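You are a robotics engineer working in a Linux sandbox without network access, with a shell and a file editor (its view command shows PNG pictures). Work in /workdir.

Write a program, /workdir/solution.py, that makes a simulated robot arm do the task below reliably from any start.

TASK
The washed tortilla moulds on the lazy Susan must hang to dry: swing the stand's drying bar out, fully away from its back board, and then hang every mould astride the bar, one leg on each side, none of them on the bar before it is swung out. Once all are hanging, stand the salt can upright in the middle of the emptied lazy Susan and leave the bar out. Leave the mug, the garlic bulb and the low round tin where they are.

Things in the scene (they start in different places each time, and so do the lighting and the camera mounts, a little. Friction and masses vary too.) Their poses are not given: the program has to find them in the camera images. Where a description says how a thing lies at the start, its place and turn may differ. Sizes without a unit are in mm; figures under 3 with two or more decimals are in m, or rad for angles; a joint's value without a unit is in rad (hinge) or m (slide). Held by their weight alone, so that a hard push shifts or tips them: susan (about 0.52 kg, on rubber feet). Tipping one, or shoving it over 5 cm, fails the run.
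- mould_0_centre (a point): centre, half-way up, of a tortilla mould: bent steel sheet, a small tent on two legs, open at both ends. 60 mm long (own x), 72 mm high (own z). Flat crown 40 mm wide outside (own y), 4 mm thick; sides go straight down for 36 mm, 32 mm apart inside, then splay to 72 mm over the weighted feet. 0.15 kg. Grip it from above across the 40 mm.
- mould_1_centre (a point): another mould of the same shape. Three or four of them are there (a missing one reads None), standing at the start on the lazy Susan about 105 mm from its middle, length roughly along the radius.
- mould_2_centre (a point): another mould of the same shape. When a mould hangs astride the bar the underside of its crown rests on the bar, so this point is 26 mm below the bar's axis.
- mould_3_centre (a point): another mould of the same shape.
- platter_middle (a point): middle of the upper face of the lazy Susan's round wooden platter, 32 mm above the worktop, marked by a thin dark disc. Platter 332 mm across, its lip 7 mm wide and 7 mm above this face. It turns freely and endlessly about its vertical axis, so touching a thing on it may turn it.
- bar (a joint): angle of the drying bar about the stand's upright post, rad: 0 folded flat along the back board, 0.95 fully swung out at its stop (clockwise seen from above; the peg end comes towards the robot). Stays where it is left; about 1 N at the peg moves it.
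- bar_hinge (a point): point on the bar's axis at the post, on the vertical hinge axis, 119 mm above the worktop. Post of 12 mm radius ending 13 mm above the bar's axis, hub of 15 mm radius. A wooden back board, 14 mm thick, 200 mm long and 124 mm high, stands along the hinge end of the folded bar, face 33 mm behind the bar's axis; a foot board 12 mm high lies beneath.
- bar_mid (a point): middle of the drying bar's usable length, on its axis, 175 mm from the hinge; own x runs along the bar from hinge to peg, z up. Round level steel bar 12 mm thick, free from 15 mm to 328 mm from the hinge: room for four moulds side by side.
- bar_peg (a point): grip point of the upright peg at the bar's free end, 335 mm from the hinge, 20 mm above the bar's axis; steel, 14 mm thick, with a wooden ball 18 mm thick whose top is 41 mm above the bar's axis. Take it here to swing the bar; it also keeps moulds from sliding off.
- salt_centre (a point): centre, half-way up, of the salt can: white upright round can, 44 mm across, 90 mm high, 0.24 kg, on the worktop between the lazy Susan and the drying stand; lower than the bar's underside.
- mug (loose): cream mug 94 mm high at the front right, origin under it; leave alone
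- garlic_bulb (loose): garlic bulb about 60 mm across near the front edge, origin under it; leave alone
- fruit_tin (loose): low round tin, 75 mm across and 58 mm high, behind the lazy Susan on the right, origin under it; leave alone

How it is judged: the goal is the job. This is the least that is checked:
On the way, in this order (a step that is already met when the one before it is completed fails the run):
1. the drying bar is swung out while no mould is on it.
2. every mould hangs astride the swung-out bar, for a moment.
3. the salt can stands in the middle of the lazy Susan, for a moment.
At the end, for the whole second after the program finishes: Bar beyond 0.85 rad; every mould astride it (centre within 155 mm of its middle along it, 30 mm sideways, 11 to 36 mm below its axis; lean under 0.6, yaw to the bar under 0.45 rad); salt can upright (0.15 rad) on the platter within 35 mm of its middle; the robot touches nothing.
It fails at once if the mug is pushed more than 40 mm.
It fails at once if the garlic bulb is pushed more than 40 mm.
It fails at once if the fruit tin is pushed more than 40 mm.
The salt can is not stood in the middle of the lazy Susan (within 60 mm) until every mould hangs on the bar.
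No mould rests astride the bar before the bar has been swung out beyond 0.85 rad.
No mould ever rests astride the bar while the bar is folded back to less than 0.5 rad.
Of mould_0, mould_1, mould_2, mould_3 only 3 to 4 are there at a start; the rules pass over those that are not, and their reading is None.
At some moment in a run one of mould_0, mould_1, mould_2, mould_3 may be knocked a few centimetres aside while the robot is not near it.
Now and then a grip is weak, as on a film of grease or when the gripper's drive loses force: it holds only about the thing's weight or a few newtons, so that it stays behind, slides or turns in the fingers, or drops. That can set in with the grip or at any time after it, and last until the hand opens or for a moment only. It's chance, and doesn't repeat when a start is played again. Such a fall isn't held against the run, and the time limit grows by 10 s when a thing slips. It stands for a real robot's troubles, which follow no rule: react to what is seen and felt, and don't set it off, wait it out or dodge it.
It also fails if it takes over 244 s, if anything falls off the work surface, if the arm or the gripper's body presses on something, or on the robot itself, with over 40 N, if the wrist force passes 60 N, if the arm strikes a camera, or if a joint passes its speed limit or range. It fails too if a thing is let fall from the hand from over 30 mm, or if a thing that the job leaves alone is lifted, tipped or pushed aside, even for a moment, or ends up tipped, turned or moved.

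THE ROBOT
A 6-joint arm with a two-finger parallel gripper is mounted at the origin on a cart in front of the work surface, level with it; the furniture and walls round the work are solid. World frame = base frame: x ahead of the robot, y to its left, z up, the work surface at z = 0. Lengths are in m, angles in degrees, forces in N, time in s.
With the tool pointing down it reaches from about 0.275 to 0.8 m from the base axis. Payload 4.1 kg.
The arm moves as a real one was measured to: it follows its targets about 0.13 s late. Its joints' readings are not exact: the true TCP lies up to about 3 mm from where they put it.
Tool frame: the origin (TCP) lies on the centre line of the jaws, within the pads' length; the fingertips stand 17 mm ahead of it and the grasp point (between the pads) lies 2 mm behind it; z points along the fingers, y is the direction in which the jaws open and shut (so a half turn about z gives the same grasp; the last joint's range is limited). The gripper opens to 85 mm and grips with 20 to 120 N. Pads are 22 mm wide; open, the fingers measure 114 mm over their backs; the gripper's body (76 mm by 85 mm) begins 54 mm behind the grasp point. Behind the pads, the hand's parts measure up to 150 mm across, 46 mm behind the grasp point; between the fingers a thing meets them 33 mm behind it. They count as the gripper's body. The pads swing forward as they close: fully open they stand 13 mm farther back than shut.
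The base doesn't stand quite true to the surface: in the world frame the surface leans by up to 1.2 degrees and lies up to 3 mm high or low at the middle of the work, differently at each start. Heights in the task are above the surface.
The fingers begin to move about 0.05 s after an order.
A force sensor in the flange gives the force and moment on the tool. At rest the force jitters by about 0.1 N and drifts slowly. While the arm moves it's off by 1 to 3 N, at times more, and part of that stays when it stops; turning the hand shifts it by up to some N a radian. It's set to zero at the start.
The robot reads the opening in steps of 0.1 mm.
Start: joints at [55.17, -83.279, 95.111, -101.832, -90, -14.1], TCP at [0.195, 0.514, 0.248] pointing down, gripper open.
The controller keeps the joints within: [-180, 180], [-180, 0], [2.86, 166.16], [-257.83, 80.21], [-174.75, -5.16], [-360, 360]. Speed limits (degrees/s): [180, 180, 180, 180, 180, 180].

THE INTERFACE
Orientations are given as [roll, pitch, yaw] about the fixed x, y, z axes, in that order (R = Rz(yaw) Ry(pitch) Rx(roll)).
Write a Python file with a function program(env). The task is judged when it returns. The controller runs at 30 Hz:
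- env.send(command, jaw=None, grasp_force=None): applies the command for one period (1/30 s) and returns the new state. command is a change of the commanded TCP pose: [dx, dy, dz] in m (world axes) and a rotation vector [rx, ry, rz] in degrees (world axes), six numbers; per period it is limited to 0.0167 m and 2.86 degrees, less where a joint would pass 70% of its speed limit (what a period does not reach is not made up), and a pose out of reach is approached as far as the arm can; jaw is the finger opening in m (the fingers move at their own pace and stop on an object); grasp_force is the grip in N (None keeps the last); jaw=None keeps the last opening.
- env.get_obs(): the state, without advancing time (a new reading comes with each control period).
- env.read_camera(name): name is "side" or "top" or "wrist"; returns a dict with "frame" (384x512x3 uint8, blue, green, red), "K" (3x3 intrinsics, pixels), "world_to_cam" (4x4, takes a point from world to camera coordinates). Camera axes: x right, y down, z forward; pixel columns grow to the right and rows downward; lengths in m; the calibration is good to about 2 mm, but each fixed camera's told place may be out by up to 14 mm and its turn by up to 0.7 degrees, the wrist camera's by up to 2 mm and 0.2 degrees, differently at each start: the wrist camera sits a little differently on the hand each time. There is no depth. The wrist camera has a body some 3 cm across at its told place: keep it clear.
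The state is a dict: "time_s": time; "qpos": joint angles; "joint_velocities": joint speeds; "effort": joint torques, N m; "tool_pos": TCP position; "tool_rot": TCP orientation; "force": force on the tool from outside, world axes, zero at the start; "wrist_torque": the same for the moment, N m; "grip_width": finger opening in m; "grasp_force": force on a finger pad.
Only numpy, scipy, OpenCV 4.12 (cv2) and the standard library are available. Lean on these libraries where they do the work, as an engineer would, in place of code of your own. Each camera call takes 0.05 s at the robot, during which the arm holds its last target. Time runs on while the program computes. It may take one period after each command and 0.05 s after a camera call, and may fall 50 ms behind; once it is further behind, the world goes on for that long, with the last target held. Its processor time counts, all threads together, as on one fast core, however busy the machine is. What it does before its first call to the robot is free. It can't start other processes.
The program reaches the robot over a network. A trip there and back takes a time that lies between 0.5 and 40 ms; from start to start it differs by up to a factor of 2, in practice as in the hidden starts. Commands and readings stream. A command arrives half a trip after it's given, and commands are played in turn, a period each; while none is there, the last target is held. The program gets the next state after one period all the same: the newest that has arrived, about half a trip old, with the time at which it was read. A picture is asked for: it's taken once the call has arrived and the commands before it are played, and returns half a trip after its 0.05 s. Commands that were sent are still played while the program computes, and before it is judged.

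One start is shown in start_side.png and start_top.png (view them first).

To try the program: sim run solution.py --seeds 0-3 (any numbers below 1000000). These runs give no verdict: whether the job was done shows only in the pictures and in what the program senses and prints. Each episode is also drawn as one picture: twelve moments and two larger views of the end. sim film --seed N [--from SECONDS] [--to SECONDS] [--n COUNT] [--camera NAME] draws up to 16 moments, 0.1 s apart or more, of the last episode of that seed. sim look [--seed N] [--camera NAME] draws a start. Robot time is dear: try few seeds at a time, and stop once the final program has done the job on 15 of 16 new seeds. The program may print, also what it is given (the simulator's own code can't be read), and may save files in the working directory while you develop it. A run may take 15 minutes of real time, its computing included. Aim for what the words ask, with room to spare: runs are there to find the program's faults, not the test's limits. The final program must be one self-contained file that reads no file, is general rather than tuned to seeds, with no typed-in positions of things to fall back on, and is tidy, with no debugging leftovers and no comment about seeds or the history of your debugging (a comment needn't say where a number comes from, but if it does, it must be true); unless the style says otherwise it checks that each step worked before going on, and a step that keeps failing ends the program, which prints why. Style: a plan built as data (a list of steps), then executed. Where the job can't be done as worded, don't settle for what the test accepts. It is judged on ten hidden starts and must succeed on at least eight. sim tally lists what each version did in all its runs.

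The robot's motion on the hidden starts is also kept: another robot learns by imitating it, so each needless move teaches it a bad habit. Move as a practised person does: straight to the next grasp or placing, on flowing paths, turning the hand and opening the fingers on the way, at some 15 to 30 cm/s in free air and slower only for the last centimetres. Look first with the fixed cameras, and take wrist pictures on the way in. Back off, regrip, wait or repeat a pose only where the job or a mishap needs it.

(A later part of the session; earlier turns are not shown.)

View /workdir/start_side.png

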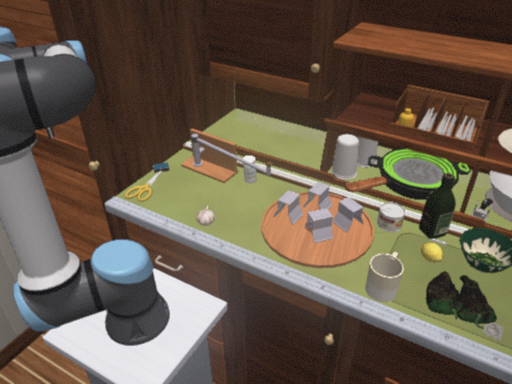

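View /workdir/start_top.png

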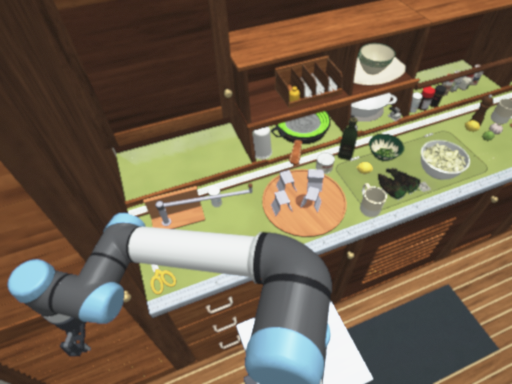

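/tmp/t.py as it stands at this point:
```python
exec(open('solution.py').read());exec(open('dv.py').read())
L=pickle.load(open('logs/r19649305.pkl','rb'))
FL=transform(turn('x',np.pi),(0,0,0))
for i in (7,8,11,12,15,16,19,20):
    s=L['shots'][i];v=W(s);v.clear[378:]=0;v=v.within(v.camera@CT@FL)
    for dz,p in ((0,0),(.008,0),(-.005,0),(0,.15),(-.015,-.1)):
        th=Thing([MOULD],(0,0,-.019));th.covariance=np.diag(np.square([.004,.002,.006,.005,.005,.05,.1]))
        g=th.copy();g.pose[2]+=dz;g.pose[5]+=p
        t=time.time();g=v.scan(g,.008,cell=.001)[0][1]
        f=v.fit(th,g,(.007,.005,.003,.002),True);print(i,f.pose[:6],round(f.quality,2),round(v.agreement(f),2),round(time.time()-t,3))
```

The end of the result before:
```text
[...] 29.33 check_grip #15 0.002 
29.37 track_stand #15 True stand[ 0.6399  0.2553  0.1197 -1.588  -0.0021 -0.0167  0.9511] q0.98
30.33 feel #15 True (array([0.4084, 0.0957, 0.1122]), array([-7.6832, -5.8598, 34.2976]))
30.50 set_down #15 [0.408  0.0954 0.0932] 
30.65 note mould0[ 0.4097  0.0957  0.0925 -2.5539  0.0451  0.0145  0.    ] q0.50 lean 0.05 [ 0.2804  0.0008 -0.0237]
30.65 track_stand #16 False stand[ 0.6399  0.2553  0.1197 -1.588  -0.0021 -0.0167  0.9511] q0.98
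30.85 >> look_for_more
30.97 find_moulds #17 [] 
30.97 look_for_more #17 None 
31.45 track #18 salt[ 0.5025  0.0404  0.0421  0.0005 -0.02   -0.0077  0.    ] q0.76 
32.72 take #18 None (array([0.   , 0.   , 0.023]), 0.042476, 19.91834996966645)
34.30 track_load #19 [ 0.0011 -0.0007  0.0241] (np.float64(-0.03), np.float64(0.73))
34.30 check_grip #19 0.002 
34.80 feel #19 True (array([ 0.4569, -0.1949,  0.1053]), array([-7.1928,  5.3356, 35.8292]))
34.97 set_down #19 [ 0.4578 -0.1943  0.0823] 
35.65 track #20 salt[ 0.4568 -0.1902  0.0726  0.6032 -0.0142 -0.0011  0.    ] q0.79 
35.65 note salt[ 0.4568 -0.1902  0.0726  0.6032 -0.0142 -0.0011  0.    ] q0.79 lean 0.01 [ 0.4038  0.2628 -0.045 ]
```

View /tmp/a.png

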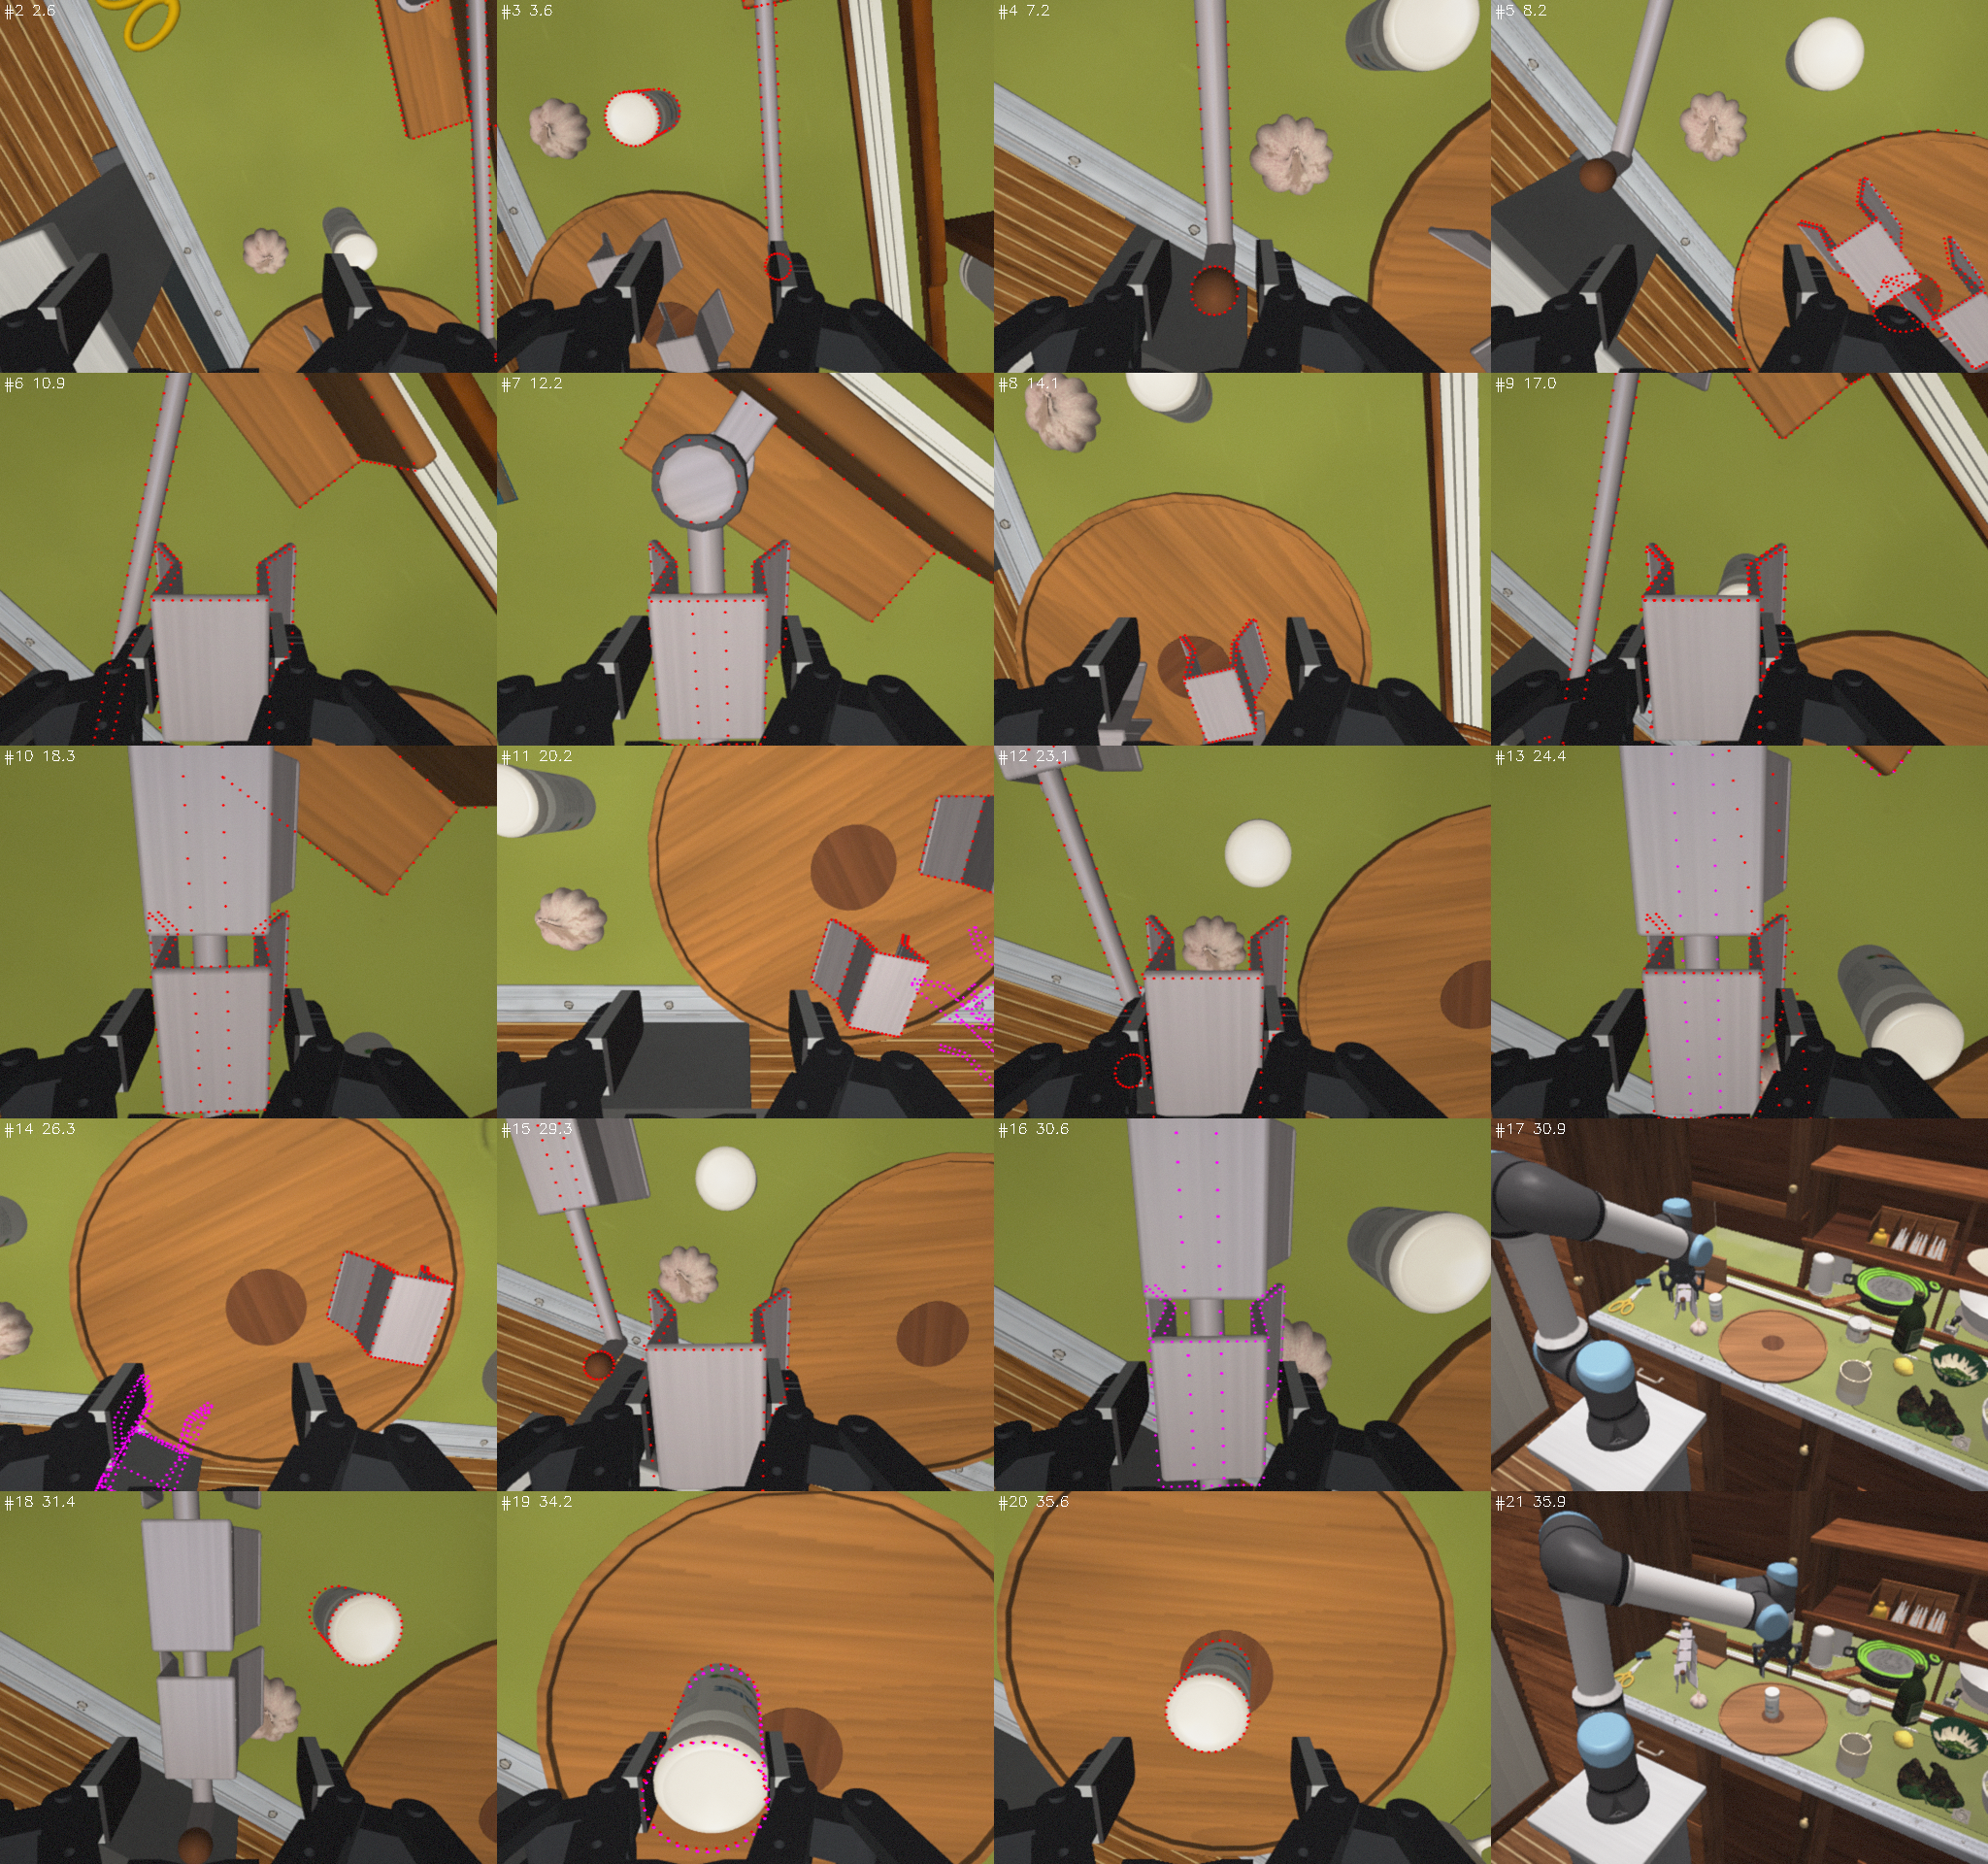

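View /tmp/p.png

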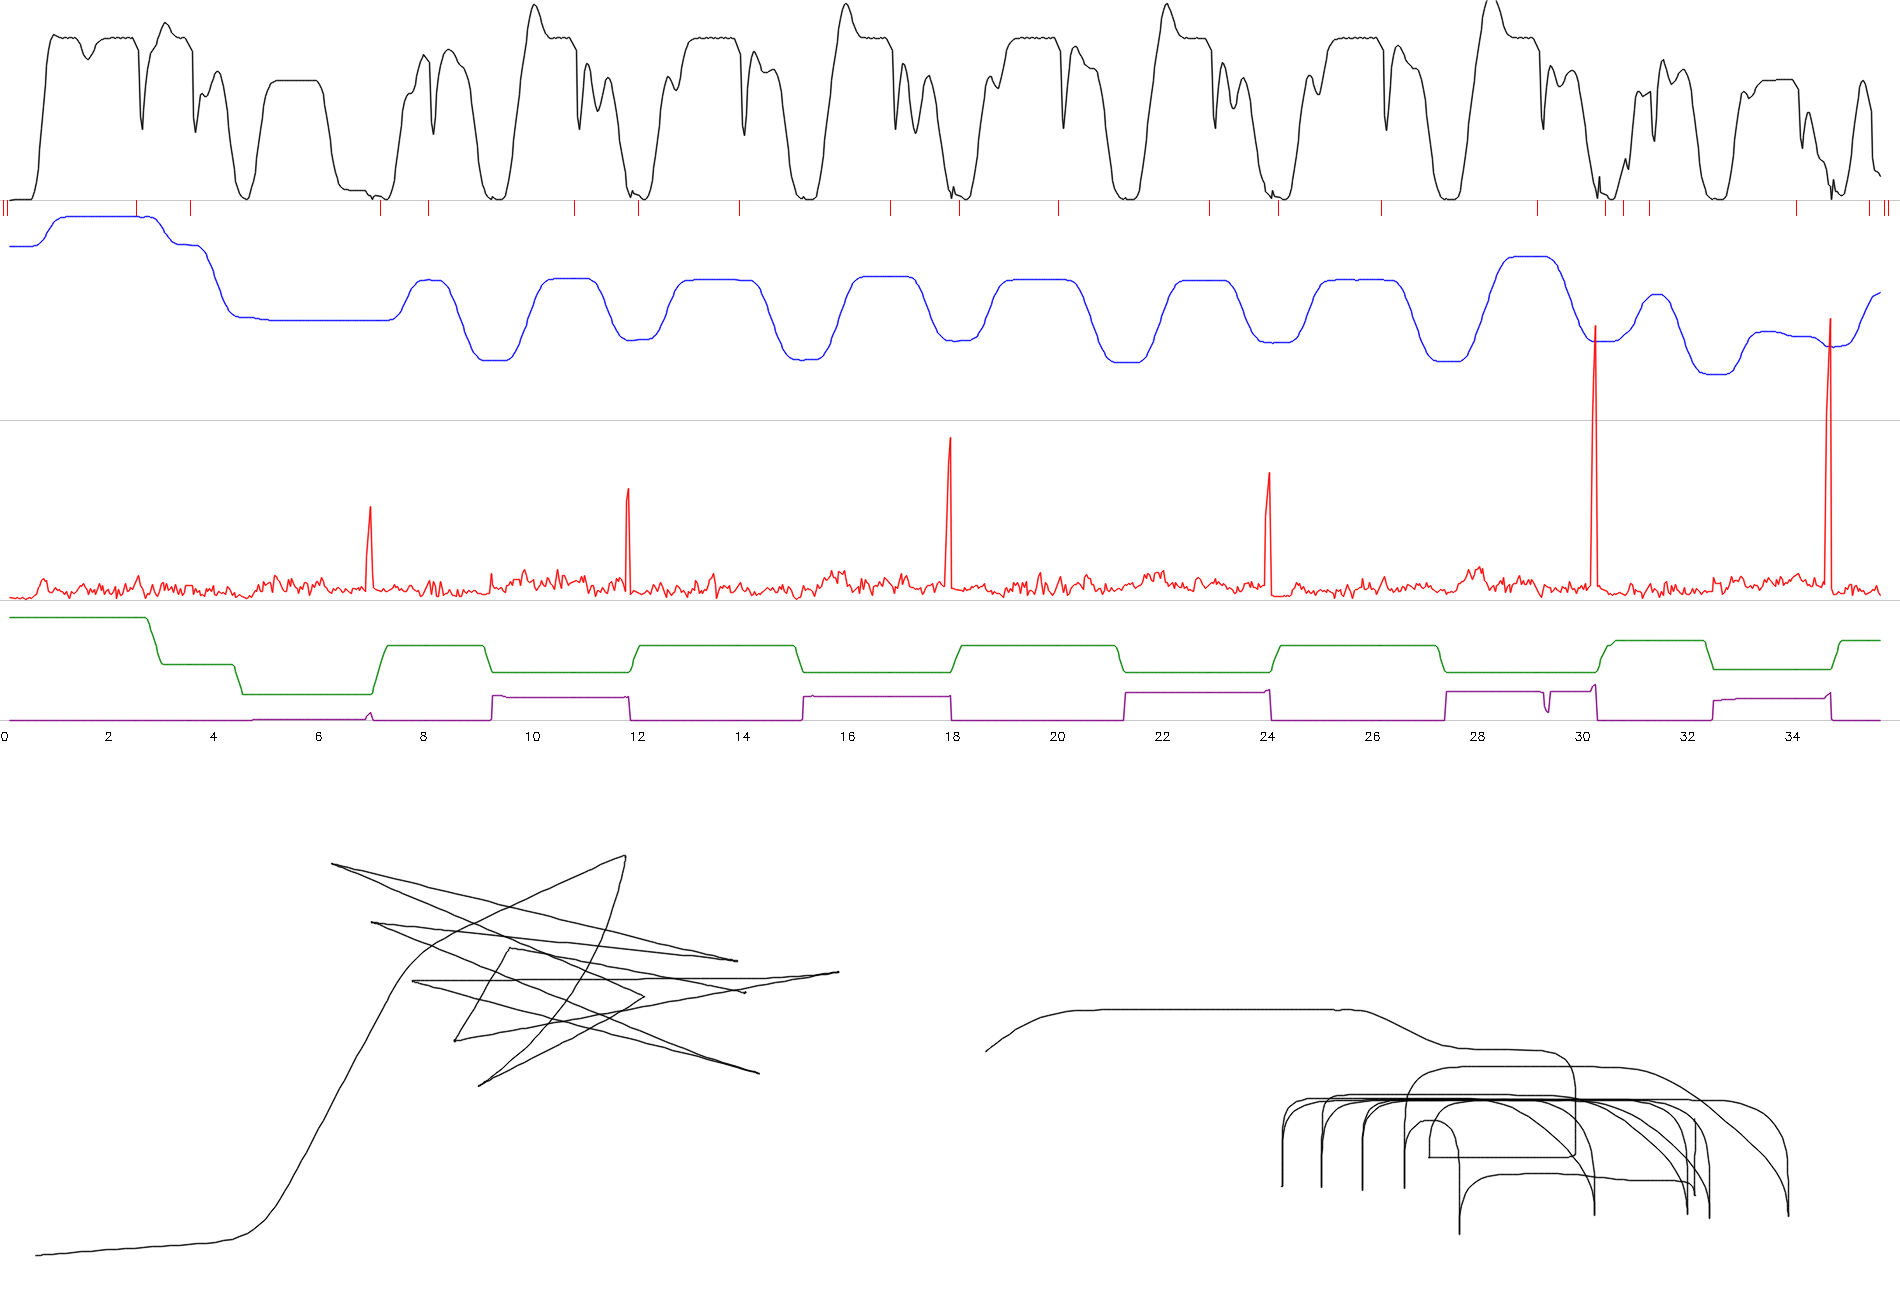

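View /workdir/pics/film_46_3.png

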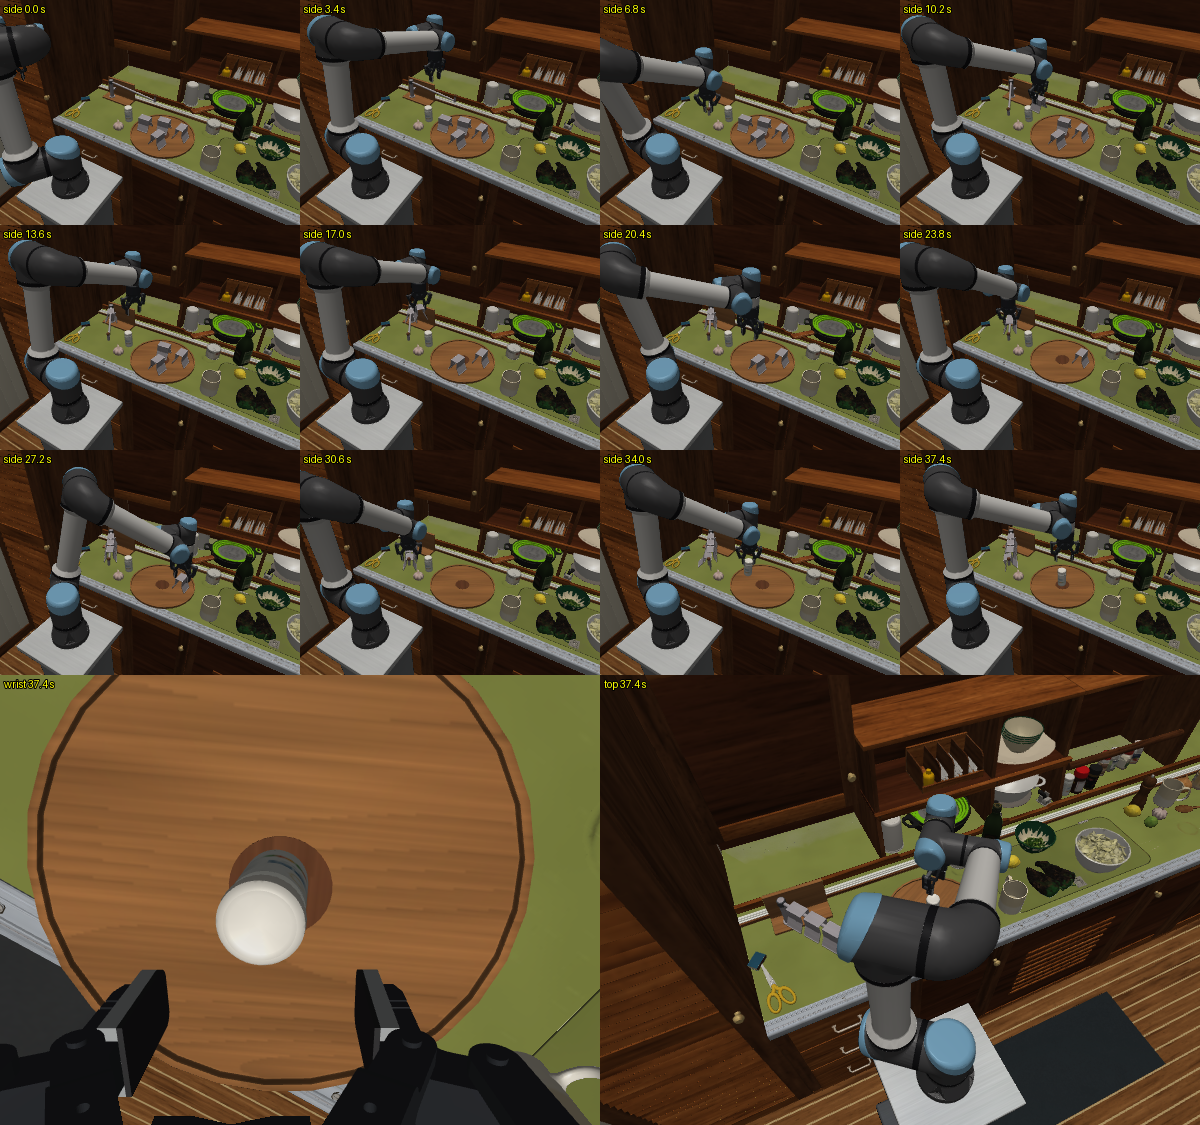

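```bash
cd /workdir; python3 show.py logs/r20090702.pkl t 29.2 30.5;python3 show.py logs/r20090702.pkl t 32.4 33.0; python3 show.py logs/r20090702.pkl t 34.6 34.95; grep -h . /dev/null; for f in r20085318 r20081338 r20101883; do python3 show.py logs/$f.pkl | grep -E "feel|track_load|set_down|salt\[" | cut -c1-150; done
cat > /tmp/t.py <<'E'
exec(open('solution.py').read());exec(open('dv.py').read())
L=pickle.load(open('logs/r20101883.pkl','rb'))
ims=[]
for i in (2,3,4,5):
    s=L['shots'][i];v=W(s);p=[f for f in L['fits'] if f[0]==i and f[1]=='stand'][0];th=Thing(STAND,(0,0,0));th.pose=p[2];print(p[2:4])
    im=up(s['frame'][:,(212 if i==2 else 100):][:,:300],2);draw(im,v,th,2,(212 if i==2 else 100,0));ims.append(im)
for f in ('r20085318','r20081338','r20101883','r20090702'):
    L=pickle.load(open(f'logs/{f}.pkl','rb'));s=L['shots'][-4];v=W(s);v=v.within(v.camera@CT@UPSIDE_DOWN)
    th=Thing([SALT],(0,0,-.023));im=up(s['frame'][:,100:400],2);draw(im,v,th,2,(100,0));ims.append(im)
grid(ims,4)
E
OPENBLAS_NUM_THREADS=1 python3 /tmp/t.py
```

View /tmp/a.png

```text
29.217 [0.4197 0.0351 0.2333] [ 0.4272 -0.0045  0.2333] [ 0.8 -2.1 -2.6] 0.0 0.0397 28.0
29.333 [0.4181 0.0439 0.2332] [0.422  0.024  0.2333] [ 0.6 -0.9  0.2] 0.0 0.0397 28.0
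29.367 [0.4165 0.0527 0.2327] [0.421  0.0285 0.2333] [-0.2  0.1 -0.4] 0.0 0.0397 27.2
29.400 [0.4149 0.0612 0.2316] [0.4203 0.0324 0.2333] [ 0.6 -2.2 -0.3] 0.0 0.0397 27.2
29.433 [0.4135 0.069  0.2299] [0.4194 0.0373 0.2332] [ 1.6 -2.6 -0.9] 0.0 0.0398 13.5
29.467 [0.4122 0.076  0.2274] [0.4184 0.0435 0.2329] [-0.  -1.6 -2.1] 0.0 0.04 8.9
29.500 [0.4111 0.0819 0.224 ] [0.4171 0.0505 0.2322] [-0.9 -1.7 -1.5] 0.0 0.04 7.9
29.533 [0.4102 0.0868 0.2197] [0.4158 0.0578 0.2312] [-1.1 -1.8 -1.3] 0.0 0.0395 28.9
29.567 [0.4095 0.0905 0.2146] [0.4146 0.065  0.2296] [ 0.1  1.4 -0.5] 0.0 0.0395 28.9
29.600 [0.409  0.093  0.2086] [0.4134 0.0716 0.2273] [-0.4  0.  -1.8] 0.0 0.0395 28.9
29.633 [0.4087 0.0946 0.2021] [0.4123 0.0776 0.2241] [ 0.1 -0.2 -2.5] 0.0 0.0395 28.9
29.667 [0.4085 0.0954 0.1952] [0.4114 0.0826 0.2202] [ 1.   0.2 -1.6] 0.0 0.0395 28.9
29.700 [0.4084 0.0957 0.188 ] [0.4106 0.0867 0.2155] [-0.1  0.2 -1.9] 0.0 0.0395 28.9
29.733 [0.4084 0.0957 0.1808] [0.41   0.0898 0.2101] [ 0.3  1.  -1.1] 0.0 0.0395 28.9
29.767 [0.4084 0.0957 0.1735] [0.4095 0.092  0.2041] [ 0.7  0.1 -2.6] 0.0 0.0395 28.9
29.800 [0.4084 0.0957 0.1662] [0.4092 0.0935 0.1976] [ 0.2  0.4 -2.2] 0.0 0.0395 28.9
29.833 [0.4084 0.0957 0.1589] [0.409  0.0944 0.1908] [ 0.6 -0.3 -2.3] 0.0 0.0395 28.9
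29.867 [0.4084 0.0957 0.1517] [0.4089 0.095  0.1838] [ 1.  -0.8 -0.9] 0.0 0.0395 28.9
29.900 [0.4084 0.0957 0.1447] [0.4088 0.0953 0.1767] [ 2.2 -2.7 -1.3] 0.0 0.0395 28.9
29.933 [0.4084 0.0957 0.1381] [0.4088 0.0955 0.1695] [ 2.2 -1.3 -0.5] 0.0 0.0395 28.9
29.967 [0.4084 0.0957 0.132 ] [0.4088 0.0956 0.1623] [ 0.2 -2.1 -0.1] 0.0 0.0395 28.9
30.000 [0.4084 0.0957 0.1266] [0.4087 0.0956 0.1552] [ 0.1 -1.7 -1.4] 0.0 0.0395 28.9
30.033 [0.4084 0.0957 0.1221] [0.4087 0.0957 0.1483] [ 1.2  0.1 -0.6] 0.0 0.0395 28.9
30.067 [0.4084 0.0957 0.1183] [0.4086 0.0957 0.1417] [ 0.1 -1.  -2.3] 0.0 0.0395 28.9
30.100 [0.4084 0.0957 0.1154] [0.4085 0.0957 0.1357] [ 0.6 -0.8 -2.2] 0.0 0.0395 28.9
30.133 [0.4084 0.0957 0.1133] [0.4085 0.0957 0.1302] [ 1.2 -0.9 -2.5] 0.0 0.0395 28.9
30.167 [0.4084 0.0957 0.1117] [0.4084 0.0957 0.1254] [ 1.3 -1.4 -0.8] 0.0 0.0395 28.9
30.200 [0.4084 0.0957 0.1107] [0.4083 0.0957 0.1214] [-0.4 -1.8 -2.8] 0.0 0.0395 28.9
30.233 [0.4084 0.0957 0.1099] [0.4083 0.0957 0.1181] [-0.4 -1.1 -1.5] 0.0 0.0395 28.9
30.267 [0.4084 0.0957 0.1093] [0.4082 0.0957 0.1155] [-0.3 -1.  -2.3] 0.0 0.0395 28.9
30.300 [0.4084 0.0957 0.1088] [0.4082 0.0957 0.1135] [-0.2 -1.7 -2.5] 0.0 0.0395 28.9
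30.333 [0.4084 0.0957 0.1084] [0.4084 0.0957 0.1122] [-7.7 -5.9 34.3] 0.0 0.0397 33.3
30.367 [0.4084 0.0957 0.1127] [0.4094 0.0954 0.1121] [-8.  -5.8 42.8] 0.062 0.0397 34.2
30.400 [0.4084 0.0957 0.1127] [0.41   0.0952 0.1121] [-10.7  -6.9  53.4] 0.062 0.0397 35.5
30.433 [0.4084 0.0957 0.1127] [0.4101 0.0952 0.1122] [ 1.4 -1.8 -1.6] 0.062 0.041 0.0
30.467 [0.4084 0.0957 0.1127] [0.409  0.0955 0.1116] [-0.4 -1.9 -2. ] 0.062 0.0454 0.0
30.500 [0.4084 0.0957 0.1127] [0.4086 0.0956 0.1117] [-0.4 -1.1 -1.9] 0.062 0.0503 0.0
32.417 [0.5025 0.0404 0.0651] [0.5023 0.0404 0.0672] [ 0.2 -0.9  0.4] 0.0 0.066 0.0
32.450 [0.5025 0.0404 0.0651] [0.5023 0.0404 0.0663] [ 0.2 -1.4 -0.7] 0.0 0.066 0.0
32.483 [0.5025 0.0404 0.0651] [0.5023 0.0404 0.0657] [ 0.1 -1.6 -1.2] 0.0 0.0647 0.0
32.517 [0.5025 0.0404 0.0651] [0.5024 0.0404 0.0654] [-0.2 -1.3 -0.8] 0.0 0.0602 0.0
32.550 [0.5025 0.0404 0.0651] [0.5024 0.0404 0.0653] [-0.2 -1.5 -1. ] 0.0 0.0554 0.0
32.583 [0.5025 0.0404 0.0651] [0.5024 0.0404 0.0652] [ 0.1 -1.3 -1.1] 0.0 0.0505 0.0
32.617 [0.5025 0.0404 0.0651] [0.5024 0.0404 0.0651] [-0.5 -1.3  0.9] 0.0 0.0454 0.9
32.650 [0.5025 0.0404 0.0651] [0.5025 0.0404 0.0652] [-0.6 -2.   4.1] 0.0 0.0425 19.9
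32.683 [0.5025 0.0404 0.0651] [0.5026 0.0404 0.0652] [-0.7 -1.4  2.9] 0.0 0.0425 19.9
32.717 [0.5025 0.0404 0.0651] [0.5026 0.0404 0.0652] [-1.2 -1.5  2.6] 0.0 0.0425 19.9
32.750 [0.5025 0.0404 0.0652] [0.5026 0.0404 0.0652] [-1.1 -1.2  2.9] 0.0 0.0425 19.9
32.783 [0.5025 0.0404 0.0657] [0.5026 0.0404 0.0652] [-1.1 -1.6  2.8] 0.0 0.0425 19.9
32.817 [0.5025 0.0404 0.0667] [0.5026 0.0404 0.0652] [ 0.1 -1.1 -0. ] 0.0 0.0423 20.2
32.850 [0.5025 0.0404 0.0686] [0.5025 0.0404 0.0652] [-0.1 -1.5 -0.6] 0.0 0.0422 20.3
32.883 [0.5025 0.0404 0.0713] [0.5024 0.0404 0.0655] [ 0.2 -1.6 -1.9] 0.0 0.042 20.4
32.917 [0.5025 0.0404 0.075 ] [0.5024 0.0404 0.066 ] [ 0.1 -1.3 -1.7] 0.0 0.042 20.5
32.950 [0.5025 0.0404 0.0796] [0.5023 0.0404 0.067 ] [ 0.4 -2.  -2.4] 0.0 0.042 20.5
32.983 [0.5024 0.0403 0.0851] [0.5022 0.0405 0.0688] [ 0.2 -1.9 -4.2] 0.0 0.0419 20.5
34.600 [ 0.4569 -0.195   0.1083] [ 0.4584 -0.1892  0.1163] [ 0.5 -0.9 -2.8] 0.0 0.0417 21.2
34.633 [ 0.4568 -0.1951  0.1061] [ 0.4579 -0.1913  0.1148] [ 0.4 -1.2 -2.5] 0.0 0.0417 21.2
34.667 [ 0.4568 -0.1951  0.1041] [ 0.4575 -0.1927  0.113 ] [ 0.7 -1.1 -2.3] 0.0 0.0417 21.2
34.700 [ 0.4568 -0.1951  0.1024] [ 0.4572 -0.1936  0.111 ] [ 0.8 -1.2 -2.1] 0.0 0.0417 21.2
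34.733 [ 0.4568 -0.1951  0.1012] [ 0.457  -0.1942  0.109 ] [ 0.3 -1.5 -3.4] 0.0 0.0417 21.2
34.767 [ 0.4568 -0.1951  0.1003] [ 0.4569 -0.1946  0.107 ] [-0.3 -0.3 -3.1] 0.0 0.0417 21.2
34.800 [ 0.4568 -0.1951  0.0996] [ 0.4569 -0.1949  0.1053] [-7.2  5.3 35.8] 0.0 0.0417 24.4
34.833 [ 0.4569 -0.1949  0.1058] [ 0.4575 -0.1954  0.1049] [-8.7  7.2 45.5] 0.066 0.0417 25.8
34.867 [ 0.4569 -0.1949  0.1058] [ 0.458  -0.1958  0.1046] [-9.9  7.  54.9] 0.066 0.0417 27.6
34.900 [ 0.4569 -0.1949  0.1058] [ 0.458  -0.1959  0.1046] [ 1.8 -0.8  1. ] 0.066 0.0432 0.1
34.933 [ 0.4569 -0.1949  0.1058] [ 0.4572 -0.1952  0.1041] [ 0.5 -0.7 -0.8] 0.066 0.0477 0.0
0.60 find_salt #1 salt[ 0.6521 -0.0416  0.045   0.      0.      0.      0.    ] q0.00 
3.65 track #3 salt[ 0.6746 -0.0392  0.0452 -0.0004 -0.0123  0.0032  0.    ] q0.65 
6.78 feel #3 True (array([0.3623, 0.068 , 0.1503]), array([ 6.8177, -7.2952, -0.6645]))
11.30 track_load #6 [-0.0008  0.0007  0.0155] (np.float64(0.008), np.float64(0.84))
12.33 feel #6 True (array([0.585 , 0.2121, 0.1185]), array([ 1.708 , -0.8955,  4.8237]))
12.50 set_down #6 [0.5843 0.2117 0.0995] 
17.75 track_load #9 [-0.0011  0.0008  0.016 ] (np.float64(-0.005), np.float64(0.84))
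18.82 feel #9 True (array([0.525 , 0.1726, 0.1177]), array([ 0.2566, -0.9754,  9.8338]))
18.98 set_down #9 [0.5241 0.172  0.0987] 
24.80 track_load #12 [-0.0009  0.0007  0.0159] (np.float64(-0.003), np.float64(0.91))
25.90 feel #12 True (array([0.4655, 0.1332, 0.117 ]), array([ 0.4789, -1.4943,  9.8625]))
26.07 set_down #12 [0.4647 0.1327 0.098 ] 
27.68 track #15 salt[ 0.6735 -0.0386  0.0466 -0.0004 -0.0148  0.0005  0.    ] q0.71 
30.88 track_load #16 None (np.float64(0.0), 0.0)
32.31 feel #16 True (array([ 0.4245, -0.234 ,  0.1008]), array([0.1921, 0.2544, 6.2603]))
32.48 set_down #16 [ 0.4245 -0.234   0.0778] 
33.17 track #17 salt[ 0.4255 -0.2316  0.078   0.8476 -0.002  -0.0009  0.    ] q0.74 
33.17 note salt[ 0.4255 -0.2316  0.078   0.8476 -0.002  -0.0009  0.    ] q0.74 lean 0.00 [ 0.444   0.2821 -0.0446]
0.61 find_salt #1 salt[0.4613 0.0476 0.045  0.     0.     0.     0.    ] q0.00 
3.74 track #3 salt[ 0.4677  0.0621  0.0447 -0.0002  0.0069  0.0016  0.    ] q0.57 
7.04 feel #3 True (array([0.3459, 0.0974, 0.1487]), array([ 2.9236, -3.9038, -0.0379]))
11.62 track_load #6 [-0.0003 -0.0001  0.0147] (np.float64(0.029), np.float64(0.91))
12.62 feel #6 True (array([0.5625, 0.2559, 0.1099]), array([-4.5896, -0.3639, 10.4321]))
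12.79 set_down #6 [0.5625 0.256  0.0951] 
18.14 track_load #9 [-0.0012 -0.0003  0.0158] (np.float64(0.028), np.float64(0.94))
19.18 feel #9 True (array([0.5051, 0.2138, 0.1111]), array([-4.8817, -1.2687, 11.041 ]))
19.34 set_down #9 [0.5041 0.2131 0.0921] 
24.96 track_load #12 [-0.0008 -0.0004  0.0152] (np.float64(0.024), np.float64(0.71))
25.96 feel #12 True (array([0.447 , 0.1718, 0.1117]), array([-4.1253, -1.8471, 15.9126]))
26.12 set_down #12 [0.4463 0.1713 0.0927] 
27.07 track #15 salt[ 0.4657  0.064   0.0433 -0.0011  0.0137  0.0253  0.    ] q0.78 
30.06 track_load #16 [-0.001  -0.0031  0.0199] (np.float64(0.009), np.float64(0.8))
30.89 feel #16 True (array([ 0.5014, -0.1965,  0.0987]), array([-2.0472,  0.4493,  4.1798]))
31.06 set_down #16 [ 0.5006 -0.1971  0.0757] 
31.74 track #17 salt[ 0.5031 -0.1969  0.0761  0.6311  0.0049  0.0034  0.    ] q0.62 
31.74 note salt[ 0.5031 -0.1969  0.0761  0.6311  0.0049  0.0034  0.    ] q0.62 lean 0.01 [ 0.3814  0.3309 -0.0398]
0.57 find_salt #1 salt[0.5108 0.0803 0.045  0.     0.     0.     0.    ] q0.00 
3.71 track #3 salt[ 0.4893  0.056   0.0436  0.0001  0.0077 -0.0062  0.    ] q0.80 
7.08 feel #3 True (array([0.3759, 0.1138, 0.1477]), array([ 3.5974, -6.1887, -0.132 ]))
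8.31 track #5 salt[ 0.488   0.0566  0.0418  0.0005  0.0121 -0.0164  0.    ] q0.79 
9.41 feel #5 True (array([0.3723, 0.1111, 0.1505]), array([ 2.9968, -5.1608, -1.085 ]))
14.46 track_load #8 [-0.0014  0.0005  0.0166] (np.float64(0.004), np.float64(0.9))
15.43 feel #8 True (array([0.5857, 0.2762, 0.1174]), array([-1.6634, -1.2885,  8.1429]))
15.59 set_down #8 [0.5846 0.2754 0.0984] 
21.49 track_load #11 [-0.0004  0.0006  0.017 ] (np.float64(-0.006), np.float64(0.84))
22.52 feel #11 True (array([0.5292, 0.2311, 0.1164]), array([-2.8319, -1.8068, 12.5837]))
22.69 set_down #11 [0.5289 0.2309 0.0974] 
29.08 track_load #14 [-0.0008  0.0004  0.0171] (np.float64(-0.011), np.float64(0.48))
30.08 feel #14 True (array([0.4729, 0.1871, 0.1155]), array([-1.9583, -1.4554,  4.0062]))
30.25 set_down #14 [0.4722 0.1866 0.0965] 
36.08 track_load #17 [-0.0008  0.0012  0.0195] (np.float64(-0.006), np.float64(0.73))
37.11 feel #17 True (array([0.4169, 0.1423, 0.1153]), array([-1.7886, -0.5696,  6.8568]))
37.27 set_down #17 [0.4162 0.1418 0.0963] 
38.17 track #20 salt[ 0.4881  0.056   0.0423  0.001   0.0156 -0.0231  0.    ] q0.80 
41.58 track_load #21 [ 0.0007 -0.0008  0.0207] (np.float64(-0.0), 0.0)
42.58 feel #21 False (array([ 0.4623, -0.2942,  0.0944]), array([ 0.0355, -1.1126, -1.1737]))
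42.75 set_down #21 [ 0.4628 -0.2937  0.0714] 
43.43 track #22 salt[ 0.4622 -0.2931  0.073   0.6675  0.0134 -0.0088  0.    ] q0.77 
43.43 note salt[ 0.4622 -0.2931  0.073   0.6675  0.0134 -0.0088  0.    ] q0.77 lean 0.02 [ 0.5154  0.3699 -0.0468]
(array([ 0.6444,  0.3149,  0.1171, -1.5316, -0.0042,  0.0008,  0.0783]), np.float64(0.8983050847457628))
(array([ 0.6437,  0.3147,  0.1172, -1.5323, -0.006 ,  0.0006,  0.9657]), np.float64(0.6896551724137931))
(array([ 0.6411,  0.3132,  0.1218, -1.525 ,  0.0007,  0.0032,  0.964 ]), np.float64(0.5217391304347826))
(array([ 0.6434,  0.3148,  0.1175, -1.5319, -0.0053,  0.0001,  0.9599]), np.float64(0.5))
```

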